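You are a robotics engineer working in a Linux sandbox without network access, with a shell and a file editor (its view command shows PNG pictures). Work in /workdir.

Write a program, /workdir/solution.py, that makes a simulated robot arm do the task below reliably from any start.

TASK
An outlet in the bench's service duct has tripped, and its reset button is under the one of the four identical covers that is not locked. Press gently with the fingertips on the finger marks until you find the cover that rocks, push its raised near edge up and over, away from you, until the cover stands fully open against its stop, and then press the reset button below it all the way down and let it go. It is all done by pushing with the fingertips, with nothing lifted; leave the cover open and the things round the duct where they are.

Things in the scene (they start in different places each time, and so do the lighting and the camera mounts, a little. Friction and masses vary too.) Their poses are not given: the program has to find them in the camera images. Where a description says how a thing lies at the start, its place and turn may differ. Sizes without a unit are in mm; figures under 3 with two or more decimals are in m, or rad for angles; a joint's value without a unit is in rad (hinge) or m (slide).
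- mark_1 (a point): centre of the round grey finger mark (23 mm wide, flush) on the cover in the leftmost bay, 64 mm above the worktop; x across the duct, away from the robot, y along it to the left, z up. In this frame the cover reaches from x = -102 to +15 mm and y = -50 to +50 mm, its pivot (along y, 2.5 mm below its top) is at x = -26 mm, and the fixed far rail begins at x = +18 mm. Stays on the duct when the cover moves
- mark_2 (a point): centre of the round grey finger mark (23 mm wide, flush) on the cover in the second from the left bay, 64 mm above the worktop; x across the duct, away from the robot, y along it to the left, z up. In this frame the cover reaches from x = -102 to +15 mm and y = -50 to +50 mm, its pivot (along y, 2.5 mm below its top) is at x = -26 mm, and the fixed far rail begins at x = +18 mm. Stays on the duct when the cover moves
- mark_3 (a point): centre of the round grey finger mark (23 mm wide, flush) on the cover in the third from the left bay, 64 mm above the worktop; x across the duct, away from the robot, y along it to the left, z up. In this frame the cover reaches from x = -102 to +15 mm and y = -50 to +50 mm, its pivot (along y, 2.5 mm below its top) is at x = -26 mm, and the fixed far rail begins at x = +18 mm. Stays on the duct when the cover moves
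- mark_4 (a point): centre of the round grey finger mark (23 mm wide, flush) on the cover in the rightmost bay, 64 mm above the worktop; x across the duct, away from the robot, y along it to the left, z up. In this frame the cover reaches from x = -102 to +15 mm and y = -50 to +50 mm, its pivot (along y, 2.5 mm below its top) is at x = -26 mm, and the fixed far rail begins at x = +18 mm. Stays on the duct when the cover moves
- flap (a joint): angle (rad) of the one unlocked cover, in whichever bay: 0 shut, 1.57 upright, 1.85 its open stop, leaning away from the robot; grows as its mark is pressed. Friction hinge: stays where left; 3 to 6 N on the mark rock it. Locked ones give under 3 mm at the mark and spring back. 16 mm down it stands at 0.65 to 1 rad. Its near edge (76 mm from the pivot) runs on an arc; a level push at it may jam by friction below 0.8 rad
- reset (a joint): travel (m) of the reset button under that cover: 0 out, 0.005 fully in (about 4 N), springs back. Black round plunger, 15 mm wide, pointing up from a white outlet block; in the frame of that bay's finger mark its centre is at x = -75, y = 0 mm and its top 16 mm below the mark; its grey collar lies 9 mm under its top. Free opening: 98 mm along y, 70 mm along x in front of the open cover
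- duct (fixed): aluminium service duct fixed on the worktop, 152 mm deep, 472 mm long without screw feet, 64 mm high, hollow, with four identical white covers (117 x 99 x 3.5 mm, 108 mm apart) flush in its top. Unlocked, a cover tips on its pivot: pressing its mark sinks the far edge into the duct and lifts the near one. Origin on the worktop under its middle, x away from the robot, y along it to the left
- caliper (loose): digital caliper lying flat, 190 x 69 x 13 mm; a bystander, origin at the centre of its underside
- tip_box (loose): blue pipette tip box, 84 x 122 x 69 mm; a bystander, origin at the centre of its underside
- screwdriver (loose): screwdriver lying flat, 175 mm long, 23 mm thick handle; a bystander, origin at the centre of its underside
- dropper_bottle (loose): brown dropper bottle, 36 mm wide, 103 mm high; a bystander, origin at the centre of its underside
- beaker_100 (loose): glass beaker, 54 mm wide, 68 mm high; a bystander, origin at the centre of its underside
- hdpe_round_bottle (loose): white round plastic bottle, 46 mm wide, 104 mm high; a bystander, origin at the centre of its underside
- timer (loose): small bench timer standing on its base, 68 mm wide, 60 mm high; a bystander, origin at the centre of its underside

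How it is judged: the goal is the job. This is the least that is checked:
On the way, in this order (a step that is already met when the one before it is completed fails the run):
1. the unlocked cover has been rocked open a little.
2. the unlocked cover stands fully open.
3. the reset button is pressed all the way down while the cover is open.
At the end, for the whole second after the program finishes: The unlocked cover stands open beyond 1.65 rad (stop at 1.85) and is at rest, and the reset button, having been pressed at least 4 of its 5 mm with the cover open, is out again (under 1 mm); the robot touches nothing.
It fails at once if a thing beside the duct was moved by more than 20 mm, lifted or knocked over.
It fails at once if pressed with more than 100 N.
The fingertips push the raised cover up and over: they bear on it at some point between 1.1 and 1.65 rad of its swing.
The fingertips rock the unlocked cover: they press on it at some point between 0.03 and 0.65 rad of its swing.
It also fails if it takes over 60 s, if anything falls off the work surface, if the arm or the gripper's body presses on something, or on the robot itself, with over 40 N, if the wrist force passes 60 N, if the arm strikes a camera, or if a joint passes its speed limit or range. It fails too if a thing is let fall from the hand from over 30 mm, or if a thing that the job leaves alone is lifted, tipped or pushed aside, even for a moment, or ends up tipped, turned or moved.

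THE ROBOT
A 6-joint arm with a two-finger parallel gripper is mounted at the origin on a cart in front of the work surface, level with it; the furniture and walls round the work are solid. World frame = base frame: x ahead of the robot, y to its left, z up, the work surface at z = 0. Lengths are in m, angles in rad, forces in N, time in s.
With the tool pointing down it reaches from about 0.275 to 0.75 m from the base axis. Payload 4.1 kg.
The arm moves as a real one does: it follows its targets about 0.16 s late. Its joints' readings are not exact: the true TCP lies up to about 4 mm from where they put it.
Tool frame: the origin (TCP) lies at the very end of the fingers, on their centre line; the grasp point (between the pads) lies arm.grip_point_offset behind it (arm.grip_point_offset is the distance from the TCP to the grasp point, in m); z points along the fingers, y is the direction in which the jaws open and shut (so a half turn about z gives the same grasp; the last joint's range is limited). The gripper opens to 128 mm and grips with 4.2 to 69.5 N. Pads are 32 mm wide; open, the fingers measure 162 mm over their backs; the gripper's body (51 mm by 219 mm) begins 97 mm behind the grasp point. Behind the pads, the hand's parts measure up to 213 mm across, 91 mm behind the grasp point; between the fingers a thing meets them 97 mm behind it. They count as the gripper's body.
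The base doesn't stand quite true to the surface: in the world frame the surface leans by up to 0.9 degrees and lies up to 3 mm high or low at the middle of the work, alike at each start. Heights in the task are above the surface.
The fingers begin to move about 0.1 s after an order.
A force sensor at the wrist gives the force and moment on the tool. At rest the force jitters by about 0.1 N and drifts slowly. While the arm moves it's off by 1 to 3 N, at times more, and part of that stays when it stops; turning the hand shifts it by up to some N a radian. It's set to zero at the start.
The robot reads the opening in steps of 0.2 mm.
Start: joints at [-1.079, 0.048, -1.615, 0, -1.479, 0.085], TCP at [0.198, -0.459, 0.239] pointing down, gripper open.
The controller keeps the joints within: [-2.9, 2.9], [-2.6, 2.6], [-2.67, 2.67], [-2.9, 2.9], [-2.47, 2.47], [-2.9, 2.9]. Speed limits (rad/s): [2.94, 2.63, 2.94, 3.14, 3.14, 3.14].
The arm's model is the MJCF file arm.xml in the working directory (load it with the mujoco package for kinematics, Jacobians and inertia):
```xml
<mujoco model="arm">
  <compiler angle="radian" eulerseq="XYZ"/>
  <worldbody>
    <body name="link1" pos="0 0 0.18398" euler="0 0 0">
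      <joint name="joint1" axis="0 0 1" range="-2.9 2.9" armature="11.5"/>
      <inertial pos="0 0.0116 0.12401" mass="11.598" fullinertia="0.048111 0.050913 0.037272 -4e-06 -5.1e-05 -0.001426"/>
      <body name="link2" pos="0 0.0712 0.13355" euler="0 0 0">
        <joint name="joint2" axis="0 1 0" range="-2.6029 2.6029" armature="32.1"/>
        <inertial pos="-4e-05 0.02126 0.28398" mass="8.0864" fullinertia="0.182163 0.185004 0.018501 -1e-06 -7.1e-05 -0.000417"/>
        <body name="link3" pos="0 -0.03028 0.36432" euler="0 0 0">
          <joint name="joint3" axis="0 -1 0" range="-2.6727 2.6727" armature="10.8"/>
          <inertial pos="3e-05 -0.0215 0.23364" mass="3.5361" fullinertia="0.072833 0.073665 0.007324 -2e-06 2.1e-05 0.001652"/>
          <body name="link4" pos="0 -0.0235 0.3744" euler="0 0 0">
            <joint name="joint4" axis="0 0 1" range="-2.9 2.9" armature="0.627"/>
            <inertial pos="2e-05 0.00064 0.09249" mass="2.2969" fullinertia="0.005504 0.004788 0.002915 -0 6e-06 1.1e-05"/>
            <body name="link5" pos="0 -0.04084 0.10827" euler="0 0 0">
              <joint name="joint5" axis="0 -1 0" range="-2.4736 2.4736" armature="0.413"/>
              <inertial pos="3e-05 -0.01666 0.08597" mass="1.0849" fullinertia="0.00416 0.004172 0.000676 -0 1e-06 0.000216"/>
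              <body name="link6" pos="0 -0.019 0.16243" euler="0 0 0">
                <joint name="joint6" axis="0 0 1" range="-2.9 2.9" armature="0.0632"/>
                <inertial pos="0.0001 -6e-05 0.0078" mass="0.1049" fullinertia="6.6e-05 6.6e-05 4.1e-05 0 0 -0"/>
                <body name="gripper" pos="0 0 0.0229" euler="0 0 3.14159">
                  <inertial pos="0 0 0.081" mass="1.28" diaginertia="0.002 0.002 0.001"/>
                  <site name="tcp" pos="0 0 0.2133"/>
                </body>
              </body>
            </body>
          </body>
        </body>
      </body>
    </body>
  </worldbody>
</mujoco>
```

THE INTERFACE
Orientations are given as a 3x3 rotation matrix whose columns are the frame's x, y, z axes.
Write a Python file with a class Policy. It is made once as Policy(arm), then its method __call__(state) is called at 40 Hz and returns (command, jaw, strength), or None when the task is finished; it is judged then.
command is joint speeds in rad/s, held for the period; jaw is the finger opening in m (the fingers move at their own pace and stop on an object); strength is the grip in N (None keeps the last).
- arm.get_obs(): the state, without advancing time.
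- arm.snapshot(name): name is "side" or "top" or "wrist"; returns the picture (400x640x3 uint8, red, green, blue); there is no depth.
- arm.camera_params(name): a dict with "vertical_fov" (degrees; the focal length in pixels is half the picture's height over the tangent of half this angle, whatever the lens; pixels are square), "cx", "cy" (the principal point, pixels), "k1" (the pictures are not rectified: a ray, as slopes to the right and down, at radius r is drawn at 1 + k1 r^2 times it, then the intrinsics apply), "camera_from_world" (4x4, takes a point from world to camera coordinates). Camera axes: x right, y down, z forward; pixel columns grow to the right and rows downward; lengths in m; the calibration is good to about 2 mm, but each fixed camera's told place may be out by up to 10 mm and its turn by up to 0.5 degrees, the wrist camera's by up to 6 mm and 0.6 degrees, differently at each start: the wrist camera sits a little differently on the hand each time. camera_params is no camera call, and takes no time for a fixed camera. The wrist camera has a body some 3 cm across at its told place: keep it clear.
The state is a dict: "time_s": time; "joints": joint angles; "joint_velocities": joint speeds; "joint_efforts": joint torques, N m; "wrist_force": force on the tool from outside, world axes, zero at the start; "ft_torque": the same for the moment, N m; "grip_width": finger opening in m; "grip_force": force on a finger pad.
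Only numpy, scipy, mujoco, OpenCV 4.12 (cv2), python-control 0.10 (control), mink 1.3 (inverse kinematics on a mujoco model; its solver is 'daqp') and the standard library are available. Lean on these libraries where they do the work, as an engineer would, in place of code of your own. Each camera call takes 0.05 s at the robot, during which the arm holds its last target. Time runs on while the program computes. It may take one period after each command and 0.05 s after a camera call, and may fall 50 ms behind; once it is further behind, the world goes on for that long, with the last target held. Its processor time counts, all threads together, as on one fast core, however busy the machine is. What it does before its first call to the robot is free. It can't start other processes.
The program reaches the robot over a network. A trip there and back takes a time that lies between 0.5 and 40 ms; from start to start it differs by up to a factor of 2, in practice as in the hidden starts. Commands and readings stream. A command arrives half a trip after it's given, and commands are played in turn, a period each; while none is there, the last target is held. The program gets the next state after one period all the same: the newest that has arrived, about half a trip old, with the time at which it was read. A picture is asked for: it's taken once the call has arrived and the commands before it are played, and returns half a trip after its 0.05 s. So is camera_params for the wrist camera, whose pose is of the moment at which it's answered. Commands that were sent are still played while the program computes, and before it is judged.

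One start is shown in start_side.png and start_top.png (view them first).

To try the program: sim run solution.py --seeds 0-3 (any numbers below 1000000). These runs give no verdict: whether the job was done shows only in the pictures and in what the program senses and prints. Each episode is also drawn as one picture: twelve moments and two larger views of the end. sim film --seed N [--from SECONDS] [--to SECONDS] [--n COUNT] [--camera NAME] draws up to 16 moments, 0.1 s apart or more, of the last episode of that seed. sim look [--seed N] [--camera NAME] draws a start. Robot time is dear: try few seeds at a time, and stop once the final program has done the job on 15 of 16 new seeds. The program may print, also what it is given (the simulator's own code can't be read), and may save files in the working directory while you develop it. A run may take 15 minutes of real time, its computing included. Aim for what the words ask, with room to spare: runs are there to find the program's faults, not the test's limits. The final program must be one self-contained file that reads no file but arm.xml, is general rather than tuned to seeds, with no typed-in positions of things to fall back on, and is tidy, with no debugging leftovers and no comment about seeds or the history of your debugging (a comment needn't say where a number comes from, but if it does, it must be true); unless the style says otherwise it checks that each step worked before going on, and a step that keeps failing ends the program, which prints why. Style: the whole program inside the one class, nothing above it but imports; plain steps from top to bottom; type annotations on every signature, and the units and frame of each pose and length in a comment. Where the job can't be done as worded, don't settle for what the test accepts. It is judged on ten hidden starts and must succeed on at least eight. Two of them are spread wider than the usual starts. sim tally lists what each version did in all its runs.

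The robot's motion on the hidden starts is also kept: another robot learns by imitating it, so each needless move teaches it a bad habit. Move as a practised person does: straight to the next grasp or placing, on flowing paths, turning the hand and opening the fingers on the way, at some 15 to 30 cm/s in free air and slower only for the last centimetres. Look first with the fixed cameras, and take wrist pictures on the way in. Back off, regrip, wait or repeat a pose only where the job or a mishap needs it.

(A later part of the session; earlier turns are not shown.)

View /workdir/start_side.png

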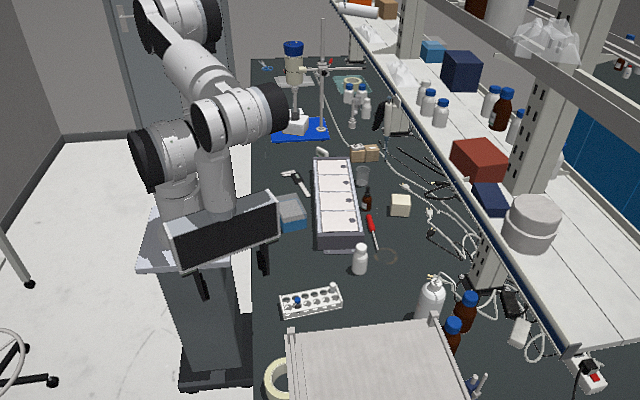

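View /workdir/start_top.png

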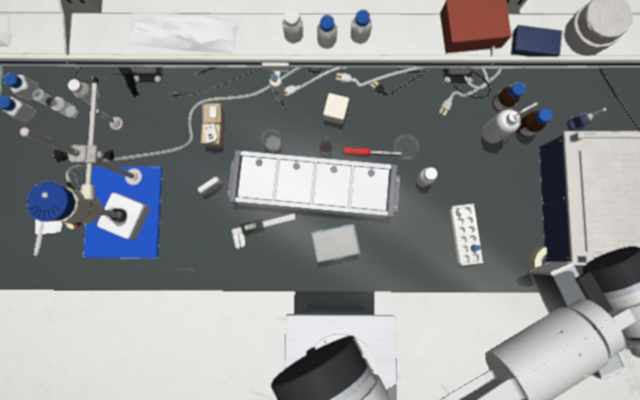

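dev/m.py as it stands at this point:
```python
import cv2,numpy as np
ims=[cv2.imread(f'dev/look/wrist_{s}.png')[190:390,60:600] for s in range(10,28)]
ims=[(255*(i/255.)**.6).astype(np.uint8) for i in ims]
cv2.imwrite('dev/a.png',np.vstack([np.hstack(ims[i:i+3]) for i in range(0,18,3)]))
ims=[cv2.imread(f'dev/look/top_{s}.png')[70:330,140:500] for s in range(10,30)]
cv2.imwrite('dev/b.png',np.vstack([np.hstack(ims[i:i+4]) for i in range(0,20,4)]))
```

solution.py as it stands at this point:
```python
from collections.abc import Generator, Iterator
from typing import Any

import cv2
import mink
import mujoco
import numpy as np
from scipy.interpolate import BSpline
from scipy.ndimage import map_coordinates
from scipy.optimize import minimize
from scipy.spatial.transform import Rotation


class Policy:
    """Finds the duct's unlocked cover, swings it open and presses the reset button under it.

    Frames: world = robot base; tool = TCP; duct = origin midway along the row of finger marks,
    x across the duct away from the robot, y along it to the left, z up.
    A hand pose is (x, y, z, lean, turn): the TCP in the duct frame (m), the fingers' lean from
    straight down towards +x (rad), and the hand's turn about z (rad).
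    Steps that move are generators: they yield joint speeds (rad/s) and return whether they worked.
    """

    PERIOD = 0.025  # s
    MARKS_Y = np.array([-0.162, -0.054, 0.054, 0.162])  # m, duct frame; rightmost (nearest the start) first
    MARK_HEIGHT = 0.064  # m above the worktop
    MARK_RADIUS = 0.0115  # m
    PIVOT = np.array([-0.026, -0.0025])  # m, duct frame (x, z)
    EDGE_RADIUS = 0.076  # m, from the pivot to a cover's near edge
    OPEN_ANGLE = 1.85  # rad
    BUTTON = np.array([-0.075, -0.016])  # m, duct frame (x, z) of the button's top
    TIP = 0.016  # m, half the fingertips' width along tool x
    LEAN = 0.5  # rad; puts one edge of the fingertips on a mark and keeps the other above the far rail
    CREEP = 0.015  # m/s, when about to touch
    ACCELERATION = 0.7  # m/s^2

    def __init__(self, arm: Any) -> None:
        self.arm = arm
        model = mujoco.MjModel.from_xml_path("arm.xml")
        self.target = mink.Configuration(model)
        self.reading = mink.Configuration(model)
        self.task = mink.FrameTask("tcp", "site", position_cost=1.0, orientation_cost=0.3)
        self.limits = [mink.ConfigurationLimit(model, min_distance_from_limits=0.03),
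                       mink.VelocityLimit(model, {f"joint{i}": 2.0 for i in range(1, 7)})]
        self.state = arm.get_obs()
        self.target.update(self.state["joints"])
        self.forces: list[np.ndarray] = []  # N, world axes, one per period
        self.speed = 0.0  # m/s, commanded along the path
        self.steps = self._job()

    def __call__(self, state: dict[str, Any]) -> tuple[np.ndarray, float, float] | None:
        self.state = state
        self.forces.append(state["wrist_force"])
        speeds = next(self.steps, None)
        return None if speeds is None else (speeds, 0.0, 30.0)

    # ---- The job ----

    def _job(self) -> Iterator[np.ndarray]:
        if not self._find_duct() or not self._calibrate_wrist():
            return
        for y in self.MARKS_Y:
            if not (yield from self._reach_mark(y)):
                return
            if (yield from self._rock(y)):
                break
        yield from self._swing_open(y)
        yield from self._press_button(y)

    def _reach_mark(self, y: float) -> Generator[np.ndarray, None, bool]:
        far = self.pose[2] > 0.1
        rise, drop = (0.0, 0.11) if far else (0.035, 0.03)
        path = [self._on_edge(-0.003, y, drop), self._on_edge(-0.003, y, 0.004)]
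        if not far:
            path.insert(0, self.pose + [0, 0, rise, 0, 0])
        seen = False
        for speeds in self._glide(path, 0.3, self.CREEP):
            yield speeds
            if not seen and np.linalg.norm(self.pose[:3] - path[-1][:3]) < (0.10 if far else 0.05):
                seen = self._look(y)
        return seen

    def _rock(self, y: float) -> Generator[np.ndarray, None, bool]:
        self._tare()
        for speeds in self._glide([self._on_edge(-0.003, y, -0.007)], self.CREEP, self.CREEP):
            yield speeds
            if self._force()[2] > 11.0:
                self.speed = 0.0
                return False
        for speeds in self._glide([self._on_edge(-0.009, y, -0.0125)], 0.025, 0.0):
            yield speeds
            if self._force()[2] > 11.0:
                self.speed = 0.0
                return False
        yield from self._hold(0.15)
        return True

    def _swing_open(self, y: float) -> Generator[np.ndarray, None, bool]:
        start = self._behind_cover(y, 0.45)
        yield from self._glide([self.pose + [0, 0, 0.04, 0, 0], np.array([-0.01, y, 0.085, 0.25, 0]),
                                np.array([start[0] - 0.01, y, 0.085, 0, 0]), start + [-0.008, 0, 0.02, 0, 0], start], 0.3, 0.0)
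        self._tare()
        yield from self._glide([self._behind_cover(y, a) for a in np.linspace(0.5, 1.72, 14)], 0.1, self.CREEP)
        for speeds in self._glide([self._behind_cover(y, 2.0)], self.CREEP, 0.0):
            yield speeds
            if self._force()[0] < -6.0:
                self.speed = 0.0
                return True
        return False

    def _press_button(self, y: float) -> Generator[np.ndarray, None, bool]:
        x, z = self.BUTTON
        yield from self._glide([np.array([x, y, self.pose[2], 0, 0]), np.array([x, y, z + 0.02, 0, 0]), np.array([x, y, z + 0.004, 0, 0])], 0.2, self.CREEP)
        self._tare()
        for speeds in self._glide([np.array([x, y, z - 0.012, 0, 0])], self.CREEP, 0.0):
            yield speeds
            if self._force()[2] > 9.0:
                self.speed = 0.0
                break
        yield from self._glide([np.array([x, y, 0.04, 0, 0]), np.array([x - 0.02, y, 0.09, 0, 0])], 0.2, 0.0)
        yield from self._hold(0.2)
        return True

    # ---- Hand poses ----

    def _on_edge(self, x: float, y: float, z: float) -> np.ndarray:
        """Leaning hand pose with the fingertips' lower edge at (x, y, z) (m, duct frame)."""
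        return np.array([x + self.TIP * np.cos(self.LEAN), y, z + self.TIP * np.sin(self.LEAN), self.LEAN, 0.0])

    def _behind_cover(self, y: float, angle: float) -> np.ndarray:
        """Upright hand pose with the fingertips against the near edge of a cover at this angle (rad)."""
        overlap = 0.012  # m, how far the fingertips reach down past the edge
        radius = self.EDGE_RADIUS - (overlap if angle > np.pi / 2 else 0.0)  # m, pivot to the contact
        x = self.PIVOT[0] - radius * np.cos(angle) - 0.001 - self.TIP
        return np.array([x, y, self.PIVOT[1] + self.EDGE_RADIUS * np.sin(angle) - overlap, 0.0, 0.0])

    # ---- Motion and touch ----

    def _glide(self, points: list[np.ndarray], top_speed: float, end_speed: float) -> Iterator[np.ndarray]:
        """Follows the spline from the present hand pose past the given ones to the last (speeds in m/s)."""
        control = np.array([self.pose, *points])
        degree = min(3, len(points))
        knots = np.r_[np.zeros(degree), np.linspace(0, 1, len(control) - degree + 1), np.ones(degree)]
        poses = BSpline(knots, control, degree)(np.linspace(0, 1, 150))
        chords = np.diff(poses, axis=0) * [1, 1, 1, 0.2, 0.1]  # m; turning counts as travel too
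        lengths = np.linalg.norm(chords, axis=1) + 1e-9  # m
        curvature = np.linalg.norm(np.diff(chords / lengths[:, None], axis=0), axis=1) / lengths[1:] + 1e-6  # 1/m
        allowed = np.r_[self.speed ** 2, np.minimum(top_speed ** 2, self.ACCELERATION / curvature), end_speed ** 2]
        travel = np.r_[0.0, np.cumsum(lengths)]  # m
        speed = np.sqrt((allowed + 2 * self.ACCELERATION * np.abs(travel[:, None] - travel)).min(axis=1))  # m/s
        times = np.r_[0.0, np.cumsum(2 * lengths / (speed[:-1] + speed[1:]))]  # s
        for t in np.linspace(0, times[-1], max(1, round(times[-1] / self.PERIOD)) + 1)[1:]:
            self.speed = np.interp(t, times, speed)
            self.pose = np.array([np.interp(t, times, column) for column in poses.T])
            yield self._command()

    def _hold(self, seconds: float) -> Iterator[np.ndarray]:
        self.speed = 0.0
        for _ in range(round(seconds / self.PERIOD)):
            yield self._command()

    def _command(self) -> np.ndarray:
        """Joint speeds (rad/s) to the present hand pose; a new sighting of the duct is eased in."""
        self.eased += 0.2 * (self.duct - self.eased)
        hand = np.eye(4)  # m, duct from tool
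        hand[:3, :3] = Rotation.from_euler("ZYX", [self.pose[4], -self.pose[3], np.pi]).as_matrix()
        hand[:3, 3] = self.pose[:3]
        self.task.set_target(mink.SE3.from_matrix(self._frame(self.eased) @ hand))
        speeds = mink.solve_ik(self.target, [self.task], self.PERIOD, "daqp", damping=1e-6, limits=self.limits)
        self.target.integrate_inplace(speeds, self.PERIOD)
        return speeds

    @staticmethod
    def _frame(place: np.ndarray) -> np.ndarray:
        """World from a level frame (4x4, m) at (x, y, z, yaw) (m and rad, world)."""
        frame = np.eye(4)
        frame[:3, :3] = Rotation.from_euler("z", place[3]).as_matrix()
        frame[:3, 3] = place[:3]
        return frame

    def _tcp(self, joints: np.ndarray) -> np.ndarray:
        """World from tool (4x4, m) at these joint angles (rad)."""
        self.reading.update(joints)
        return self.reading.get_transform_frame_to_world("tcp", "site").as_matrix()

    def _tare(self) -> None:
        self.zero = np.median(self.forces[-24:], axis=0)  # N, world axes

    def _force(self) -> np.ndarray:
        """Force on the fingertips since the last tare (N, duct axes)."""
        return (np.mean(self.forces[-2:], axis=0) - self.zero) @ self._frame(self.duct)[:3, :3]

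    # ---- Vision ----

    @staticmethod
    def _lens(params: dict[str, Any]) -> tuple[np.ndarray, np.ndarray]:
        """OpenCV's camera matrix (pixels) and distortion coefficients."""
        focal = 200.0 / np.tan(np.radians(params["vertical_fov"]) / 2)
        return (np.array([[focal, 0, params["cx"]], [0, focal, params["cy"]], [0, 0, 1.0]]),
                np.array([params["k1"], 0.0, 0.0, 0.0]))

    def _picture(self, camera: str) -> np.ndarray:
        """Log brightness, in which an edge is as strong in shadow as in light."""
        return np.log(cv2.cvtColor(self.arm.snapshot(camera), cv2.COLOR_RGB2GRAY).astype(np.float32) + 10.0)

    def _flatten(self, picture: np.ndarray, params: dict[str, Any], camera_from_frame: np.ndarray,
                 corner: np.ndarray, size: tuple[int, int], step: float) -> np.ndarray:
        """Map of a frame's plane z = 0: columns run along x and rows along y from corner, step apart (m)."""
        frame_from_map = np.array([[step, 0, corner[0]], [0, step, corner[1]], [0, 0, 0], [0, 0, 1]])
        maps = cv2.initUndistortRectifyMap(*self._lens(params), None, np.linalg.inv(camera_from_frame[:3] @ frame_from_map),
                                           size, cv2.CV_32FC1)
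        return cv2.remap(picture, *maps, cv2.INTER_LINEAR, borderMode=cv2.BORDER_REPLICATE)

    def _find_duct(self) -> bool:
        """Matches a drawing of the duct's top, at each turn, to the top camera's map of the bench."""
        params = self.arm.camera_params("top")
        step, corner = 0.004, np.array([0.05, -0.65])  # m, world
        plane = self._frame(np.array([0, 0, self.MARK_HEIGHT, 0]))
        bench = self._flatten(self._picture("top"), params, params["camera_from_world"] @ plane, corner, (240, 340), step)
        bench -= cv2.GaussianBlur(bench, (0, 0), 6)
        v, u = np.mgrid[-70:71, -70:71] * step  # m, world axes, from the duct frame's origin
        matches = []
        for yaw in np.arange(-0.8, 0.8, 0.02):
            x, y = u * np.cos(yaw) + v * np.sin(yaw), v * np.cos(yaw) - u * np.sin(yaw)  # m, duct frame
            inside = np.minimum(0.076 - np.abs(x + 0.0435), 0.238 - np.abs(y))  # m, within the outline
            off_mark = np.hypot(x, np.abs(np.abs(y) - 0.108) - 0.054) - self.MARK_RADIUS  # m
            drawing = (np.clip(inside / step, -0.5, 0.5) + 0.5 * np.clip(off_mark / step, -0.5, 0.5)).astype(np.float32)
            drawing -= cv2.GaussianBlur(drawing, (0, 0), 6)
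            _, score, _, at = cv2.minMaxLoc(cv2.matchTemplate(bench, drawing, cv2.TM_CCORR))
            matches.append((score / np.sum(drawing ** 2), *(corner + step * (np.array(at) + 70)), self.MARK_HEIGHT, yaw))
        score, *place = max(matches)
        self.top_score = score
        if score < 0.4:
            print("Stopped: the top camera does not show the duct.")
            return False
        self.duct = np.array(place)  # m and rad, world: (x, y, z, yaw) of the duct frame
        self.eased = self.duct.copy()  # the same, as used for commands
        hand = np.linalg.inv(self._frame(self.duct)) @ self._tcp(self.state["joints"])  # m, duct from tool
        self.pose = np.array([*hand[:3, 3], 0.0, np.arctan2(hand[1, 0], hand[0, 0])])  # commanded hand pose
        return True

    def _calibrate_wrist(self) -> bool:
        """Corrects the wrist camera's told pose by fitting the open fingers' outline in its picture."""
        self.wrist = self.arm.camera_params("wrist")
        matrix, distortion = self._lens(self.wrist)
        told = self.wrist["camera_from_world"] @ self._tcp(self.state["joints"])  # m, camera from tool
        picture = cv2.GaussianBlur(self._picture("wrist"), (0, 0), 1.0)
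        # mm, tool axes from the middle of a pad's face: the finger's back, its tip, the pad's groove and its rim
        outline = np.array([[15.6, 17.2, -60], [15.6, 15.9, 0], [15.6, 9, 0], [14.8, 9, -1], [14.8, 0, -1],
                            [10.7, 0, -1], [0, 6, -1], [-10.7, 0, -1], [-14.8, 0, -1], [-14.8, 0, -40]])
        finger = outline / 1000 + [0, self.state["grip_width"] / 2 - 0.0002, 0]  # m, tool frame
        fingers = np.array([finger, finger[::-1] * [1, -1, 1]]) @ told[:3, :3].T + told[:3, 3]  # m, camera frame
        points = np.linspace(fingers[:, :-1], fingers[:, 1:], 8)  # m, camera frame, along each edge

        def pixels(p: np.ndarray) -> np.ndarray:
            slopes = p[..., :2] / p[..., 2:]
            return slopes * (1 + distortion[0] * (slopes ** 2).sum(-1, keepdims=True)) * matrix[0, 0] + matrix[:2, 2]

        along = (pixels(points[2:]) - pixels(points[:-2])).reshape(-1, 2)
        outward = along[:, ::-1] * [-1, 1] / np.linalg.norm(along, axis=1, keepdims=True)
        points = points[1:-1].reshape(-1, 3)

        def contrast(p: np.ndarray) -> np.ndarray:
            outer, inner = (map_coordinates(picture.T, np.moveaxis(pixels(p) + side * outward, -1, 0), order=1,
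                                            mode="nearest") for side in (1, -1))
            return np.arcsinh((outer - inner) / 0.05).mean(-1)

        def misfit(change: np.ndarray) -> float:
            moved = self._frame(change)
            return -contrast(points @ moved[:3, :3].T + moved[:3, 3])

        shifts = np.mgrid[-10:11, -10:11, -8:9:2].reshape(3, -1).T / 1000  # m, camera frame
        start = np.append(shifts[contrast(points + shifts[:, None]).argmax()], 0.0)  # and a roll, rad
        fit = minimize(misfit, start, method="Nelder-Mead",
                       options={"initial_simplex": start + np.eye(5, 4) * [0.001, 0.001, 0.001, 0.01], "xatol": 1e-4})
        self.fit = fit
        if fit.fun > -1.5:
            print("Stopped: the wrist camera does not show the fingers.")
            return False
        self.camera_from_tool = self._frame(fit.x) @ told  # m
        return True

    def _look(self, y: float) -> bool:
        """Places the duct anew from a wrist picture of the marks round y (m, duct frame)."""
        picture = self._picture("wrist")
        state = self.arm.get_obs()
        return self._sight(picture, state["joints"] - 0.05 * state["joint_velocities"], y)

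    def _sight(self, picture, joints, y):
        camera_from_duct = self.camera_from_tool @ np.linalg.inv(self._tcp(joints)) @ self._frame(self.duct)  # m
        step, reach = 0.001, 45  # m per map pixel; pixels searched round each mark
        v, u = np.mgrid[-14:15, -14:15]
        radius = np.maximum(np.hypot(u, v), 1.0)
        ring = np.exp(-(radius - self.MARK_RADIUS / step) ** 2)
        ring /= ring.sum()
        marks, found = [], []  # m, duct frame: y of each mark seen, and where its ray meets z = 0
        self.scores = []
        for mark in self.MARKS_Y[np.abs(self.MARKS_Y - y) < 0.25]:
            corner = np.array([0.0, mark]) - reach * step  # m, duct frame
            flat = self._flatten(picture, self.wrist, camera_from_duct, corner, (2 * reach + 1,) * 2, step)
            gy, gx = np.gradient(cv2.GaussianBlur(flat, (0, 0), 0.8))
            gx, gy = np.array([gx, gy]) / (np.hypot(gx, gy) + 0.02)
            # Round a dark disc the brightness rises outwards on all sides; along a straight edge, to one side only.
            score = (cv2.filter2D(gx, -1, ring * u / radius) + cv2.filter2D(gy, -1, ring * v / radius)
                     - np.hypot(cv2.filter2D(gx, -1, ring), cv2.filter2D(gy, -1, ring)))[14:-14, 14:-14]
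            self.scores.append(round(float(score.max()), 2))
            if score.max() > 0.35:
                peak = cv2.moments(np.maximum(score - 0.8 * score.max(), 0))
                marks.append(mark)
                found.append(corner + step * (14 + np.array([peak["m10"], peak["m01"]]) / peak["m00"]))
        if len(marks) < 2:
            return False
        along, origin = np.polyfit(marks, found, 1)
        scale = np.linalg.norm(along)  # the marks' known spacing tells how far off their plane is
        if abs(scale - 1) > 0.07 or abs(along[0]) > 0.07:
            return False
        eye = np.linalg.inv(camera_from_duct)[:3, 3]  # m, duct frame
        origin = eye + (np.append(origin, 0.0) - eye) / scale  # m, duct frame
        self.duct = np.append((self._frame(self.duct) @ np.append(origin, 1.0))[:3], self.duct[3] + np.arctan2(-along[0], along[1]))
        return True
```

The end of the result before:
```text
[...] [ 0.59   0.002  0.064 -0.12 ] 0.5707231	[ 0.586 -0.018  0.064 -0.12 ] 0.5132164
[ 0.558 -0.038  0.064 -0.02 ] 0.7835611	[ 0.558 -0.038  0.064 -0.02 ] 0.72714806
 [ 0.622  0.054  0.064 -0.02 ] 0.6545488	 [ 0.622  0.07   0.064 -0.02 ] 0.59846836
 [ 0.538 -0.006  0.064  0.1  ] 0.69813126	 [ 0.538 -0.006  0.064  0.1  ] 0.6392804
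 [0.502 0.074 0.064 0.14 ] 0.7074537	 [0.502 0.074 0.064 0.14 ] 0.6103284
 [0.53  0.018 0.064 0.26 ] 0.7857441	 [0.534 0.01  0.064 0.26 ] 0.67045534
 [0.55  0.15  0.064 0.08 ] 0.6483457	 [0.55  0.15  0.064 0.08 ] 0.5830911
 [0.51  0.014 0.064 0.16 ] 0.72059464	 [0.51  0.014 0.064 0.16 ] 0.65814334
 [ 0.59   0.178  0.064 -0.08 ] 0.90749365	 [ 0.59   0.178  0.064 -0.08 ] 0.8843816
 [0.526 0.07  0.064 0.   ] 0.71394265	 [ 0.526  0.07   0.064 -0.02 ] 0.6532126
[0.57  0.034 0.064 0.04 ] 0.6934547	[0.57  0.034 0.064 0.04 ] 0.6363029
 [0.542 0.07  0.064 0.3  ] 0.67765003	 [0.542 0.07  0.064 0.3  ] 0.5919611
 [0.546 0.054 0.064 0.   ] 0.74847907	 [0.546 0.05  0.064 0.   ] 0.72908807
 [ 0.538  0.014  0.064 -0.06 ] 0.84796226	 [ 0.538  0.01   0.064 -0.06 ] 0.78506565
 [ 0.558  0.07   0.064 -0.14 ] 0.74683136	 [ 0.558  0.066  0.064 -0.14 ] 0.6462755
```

```bash
cd /workdir; sed -i -E "s/0\.238 - np.abs\(y\)\)/0.214 - np.abs(y))/" solution.py
cat > dev/wrap.py <<'E'


import pickle, time as _t
_P = Policy
class Policy(_P):
    def __init__(s, arm):
        s.L=[]; s.pics=[]; s.ev=[]
        outer=s
        class A:
            def __getattr__(a,n): return getattr(arm,n)
            def snapshot(a,c):
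                o=arm.get_obs(); im=arm.snapshot(c); outer.pics.append(dict(c=c,im=im,a=o,b=arm.get_obs(),n=len(outer.L),duct=getattr(outer,'duct',None))); return im
        super().__init__(A())
        for n in ('_reach_mark','_rock','_swing_open','_press_button'):
            def mk(f,n):
                def g(*a):
                    t=s.state['time_s']; s.ev.append((n,t)); r=yield from f(*a); print('%s %.2f-%.2f ->'%(n,t,s.state['time_s']),r); return r
                return g
            setattr(s,n,mk(getattr(s,n),n))
    def _look(s,y):
        o=s.duct.copy(); r=super()._look(y); print('  look',r,getattr(s,'scores',''),np.round((s.duct-o)*1000,1),np.round(s.duct,4)); return r
    def __call__(s,st):
        r=super().__call__(st)
        if hasattr(s,'pose'):
            T=np.linalg.inv(s._frame(s.duct))@s._tcp(st['joints']); R=s._frame(s.duct)[:3,:3]
            s.L.append(np.r_[st['time_s'],s.pose,T[:3,3],np.arcsin(T[0,2]),st['wrist_force']@R,getattr(s,'zero',np.zeros(3))@R,st['joints'],s._tcp(st['joints'])[:3,3]])
        if r is None:
            pickle.dump(dict(L=np.array(s.L),pics=s.pics,ev=s.ev,cft=s.camera_from_tool,wrist=s.wrist,duct=s.duct),open('/workdir/dev/log/%d_%d.pkl'%(_t.time(),s.duct[0]*1e4),'wb'))
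            print('log %d'%(s.duct[0]*1e4))
        return r
E
cat > dev/go.sh <<'E'
cd /workdir; mkdir -p dev/log; cat solution.py dev/wrap.py > dev/r.py; sim run dev/r.py --seeds $1
E
cat > dev/pl.py <<'E'
import pickle,glob,sys,numpy as np,cv2
fs=sorted(glob.glob('dev/log/*.pkl'))[-int(sys.argv[1]):]
def plot(xs,ys,cols,xl,yl,W=1500,H=260,ty=10,tx=1):
    im=np.full((H,W,3),255,np.uint8);X=lambda x:(x-xl[0])/(xl[1]-xl[0])*W;Y=lambda y:H-(y-yl[0])/(yl[1]-yl[0])*H
    for v in np.arange(np.ceil(yl[0]/ty)*ty,yl[1],ty): cv2.line(im,(0,int(Y(v))),(W,int(Y(v))),(220,)*3);cv2.putText(im,'%g'%v,(0,int(Y(v))),0,.35,(0,0,0))
    for v in np.arange(np.ceil(xl[0]/tx)*tx,xl[1],tx): cv2.line(im,(int(X(v)),0),(int(X(v)),H),(220,)*3);cv2.putText(im,'%g'%v,(int(X(v)),H-3),0,.35,(0,0,0))
    for x,y,c in zip(xs,ys,cols): cv2.polylines(im,[np.c_[X(x),Y(y)].astype(np.int32)],False,c,1,cv2.LINE_AA)
    return im
out=[]
for f in fs:
    L=pickle.load(open(f,'rb'))['L'];t=L[:,0];xl=(0,t[-1])
    low=(L[:,8]-.016*np.sin(L[:,9]))*1000;lowc=(L[:,3]-.016*np.sin(L[:,4]))*1000
    sp=np.linalg.norm(np.gradient(L[:,22:25],t,axis=0),axis=1)*100
    out+=[plot([t]*3,[low,lowc,sp],[(0,0,0),(160,160,160),(0,150,255)],xl,(-30,40)),plot([t]*4,[L[:,10],L[:,11],L[:,12],L[:,15]],[(0,0,255),(0,160,0),(255,0,0),(255,200,200)],xl,(-15,25),ty=5)]
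cv2.imwrite('dev/a.png',np.vstack(out))
E
bash dev/go.sh 0-1; python dev/pl.py 2
```

View /workdir/dev/a.png

```text
seed 0: ran (14.79 s, 0.15 s of it while the program computed)
  peaks (forces smoothed over 0.04 s; joint_speed as a share of its limit): {'wrist_N': 28.56, 'joint_speed': 0.33}
  printed:
      look True [0.86, 0.86, 0.03] [-8.1 -1.6  4.3  6.2] [ 0.5299  0.0604  0.0683 -0.2738]
    _reach_mark 0.00-2.51 -> True
    _rock 2.51-3.26 -> False
      look False [0.38, 0.83, 0.06, 0.07] [0. 0. 0. 0.] [ 0.5299  0.0604  0.0683 -0.2738]
      look True [0.67, 0.73, 0.4, 0.35] [2.  0.9 5.3 5.1] [ 0.5319  0.0613  0.0736 -0.2687]
    _reach_mark 3.26-4.21 -> True
    _rock 4.21-5.28 -> False
      look True [0.86, 0.3, 0.83, 0.24] [ 0.8 -0.9 -5.3 -6.5] [ 0.5327  0.0604  0.0683 -0.2752]
    _reach_mark 5.28-6.19 -> True
    _rock 6.19-7.42 -> True
    _swing_open 7.42-10.72 -> True
    _press_button 10.72-13.49 -> True
    log 5326
seed 1: ran (11.02 s, 0.08 s of it while the program computed)
  peaks (forces smoothed over 0.04 s; joint_speed as a share of its limit): {'wrist_N': 30.87, 'joint_speed': 0.34}
  printed:
      look True [0.86, 0.87, 0.07] [  4.6 -11.8   1.6  12.7] [ 0.5306 -0.0418  0.0656 -0.0073]
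    _reach_mark 0.00-2.34 -> True
    _rock 2.34-3.57 -> True
    _swing_open 3.57-6.92 -> True
    _press_button 6.92-9.72 -> True
    log 5306
seed 0 drawn, picture: /workdir/pics/film_6_0.png
seed 1 drawn, picture: /workdir/pics/film_6_1.png
2 run
```

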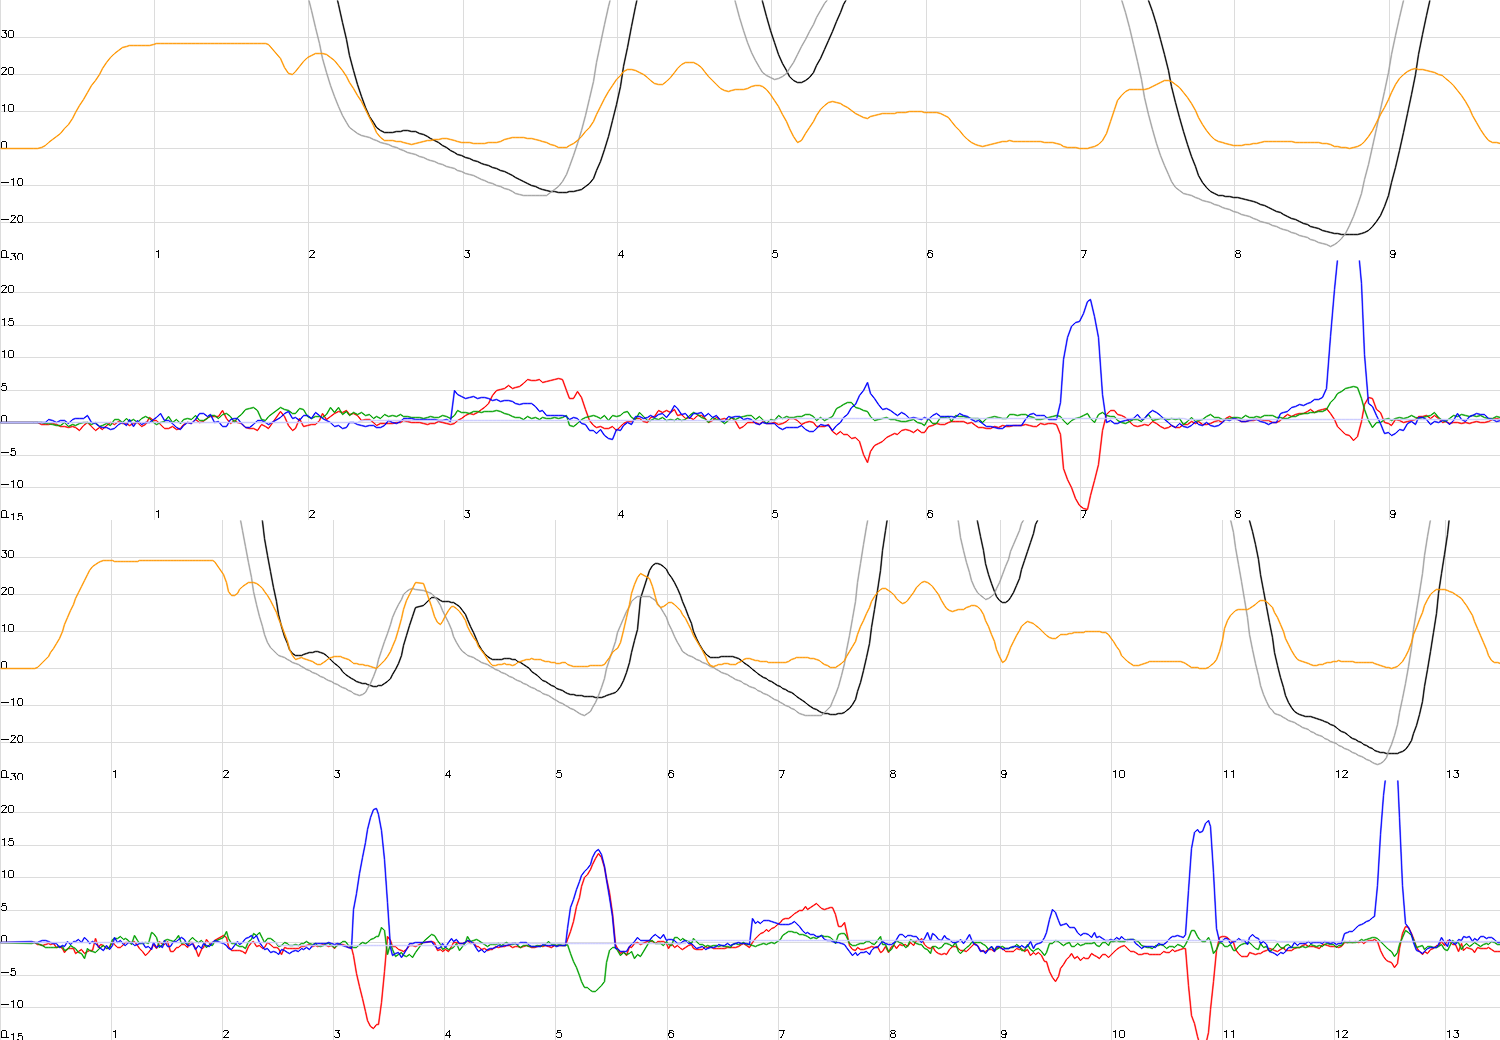

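View /workdir/pics/film_6_0.png

```bash
cd /workdir; cat > dev/m.py <<'E'
import pickle,glob,numpy as np,cv2
ims=[]
for f in sorted(glob.glob('dev/log/*.pkl'))[-2:]:
    D=pickle.load(open(f,'rb'))
    for p in D['pics'][2:]:
        ims.append(p['im'][...,::-1]);print(p['a']['time_s'],p['b']['time_s'])
while len(ims)%2: ims.append(ims[0]*0)
cv2.imwrite('dev/b.png',np.vstack([np.hstack(ims[i:i+2]) for i in range(0,len(ims),2)]))
E
python dev/m.py; sim film --seed 1 --from 2.6 --to 9 --n 16
```

View /workdir/dev/b.png

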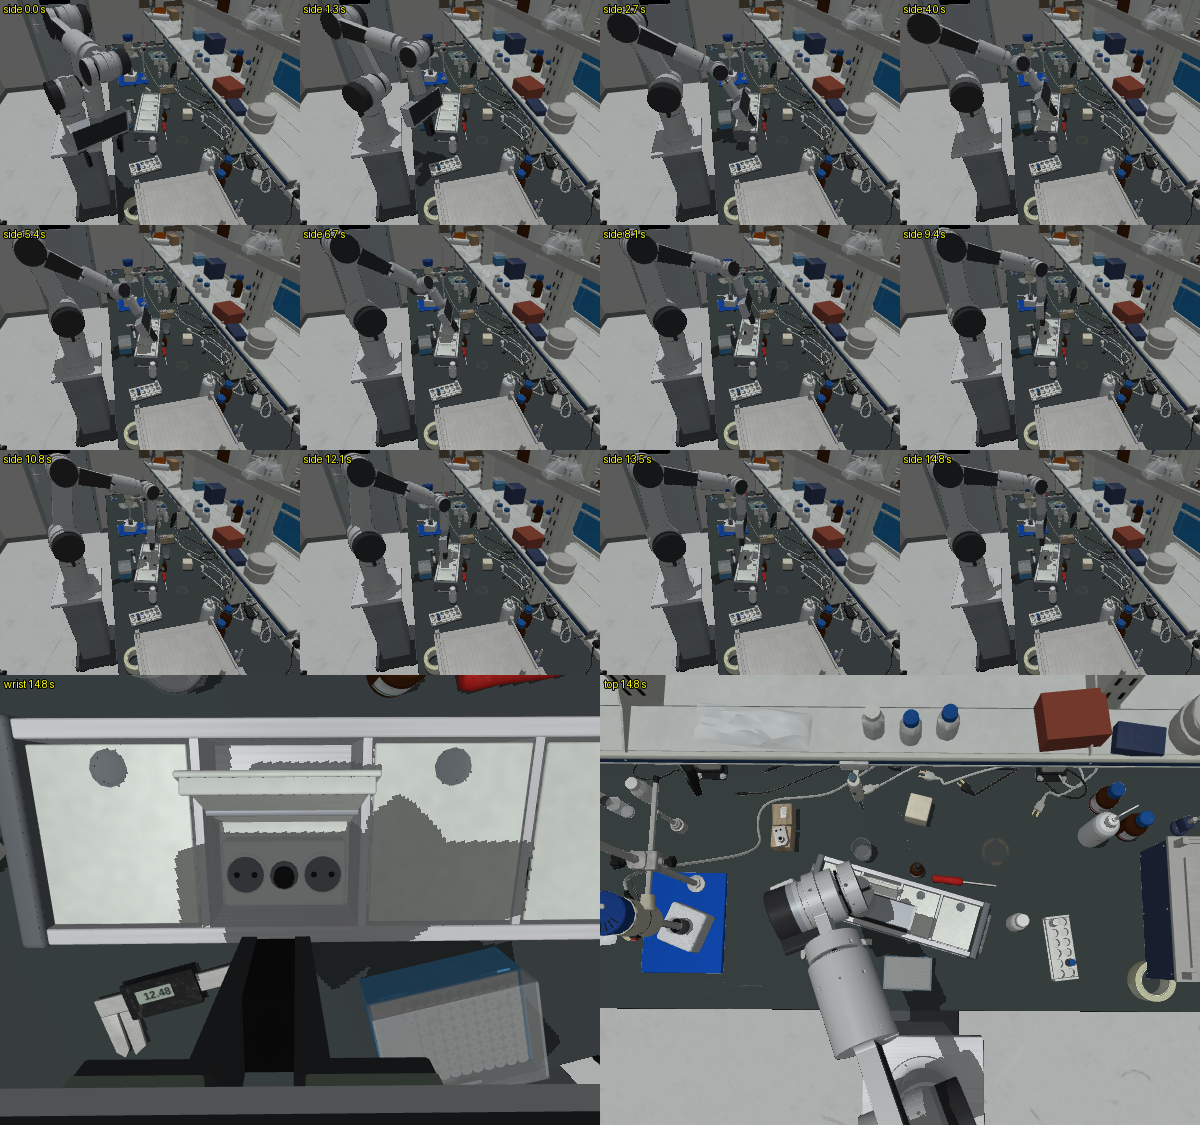

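```text
1.7417 1.7917
1.9333 1.9833
3.7333 3.7833
3.8083 3.8583
5.7583 5.8167
picture: /workdir/pics/part_0_1.png
```

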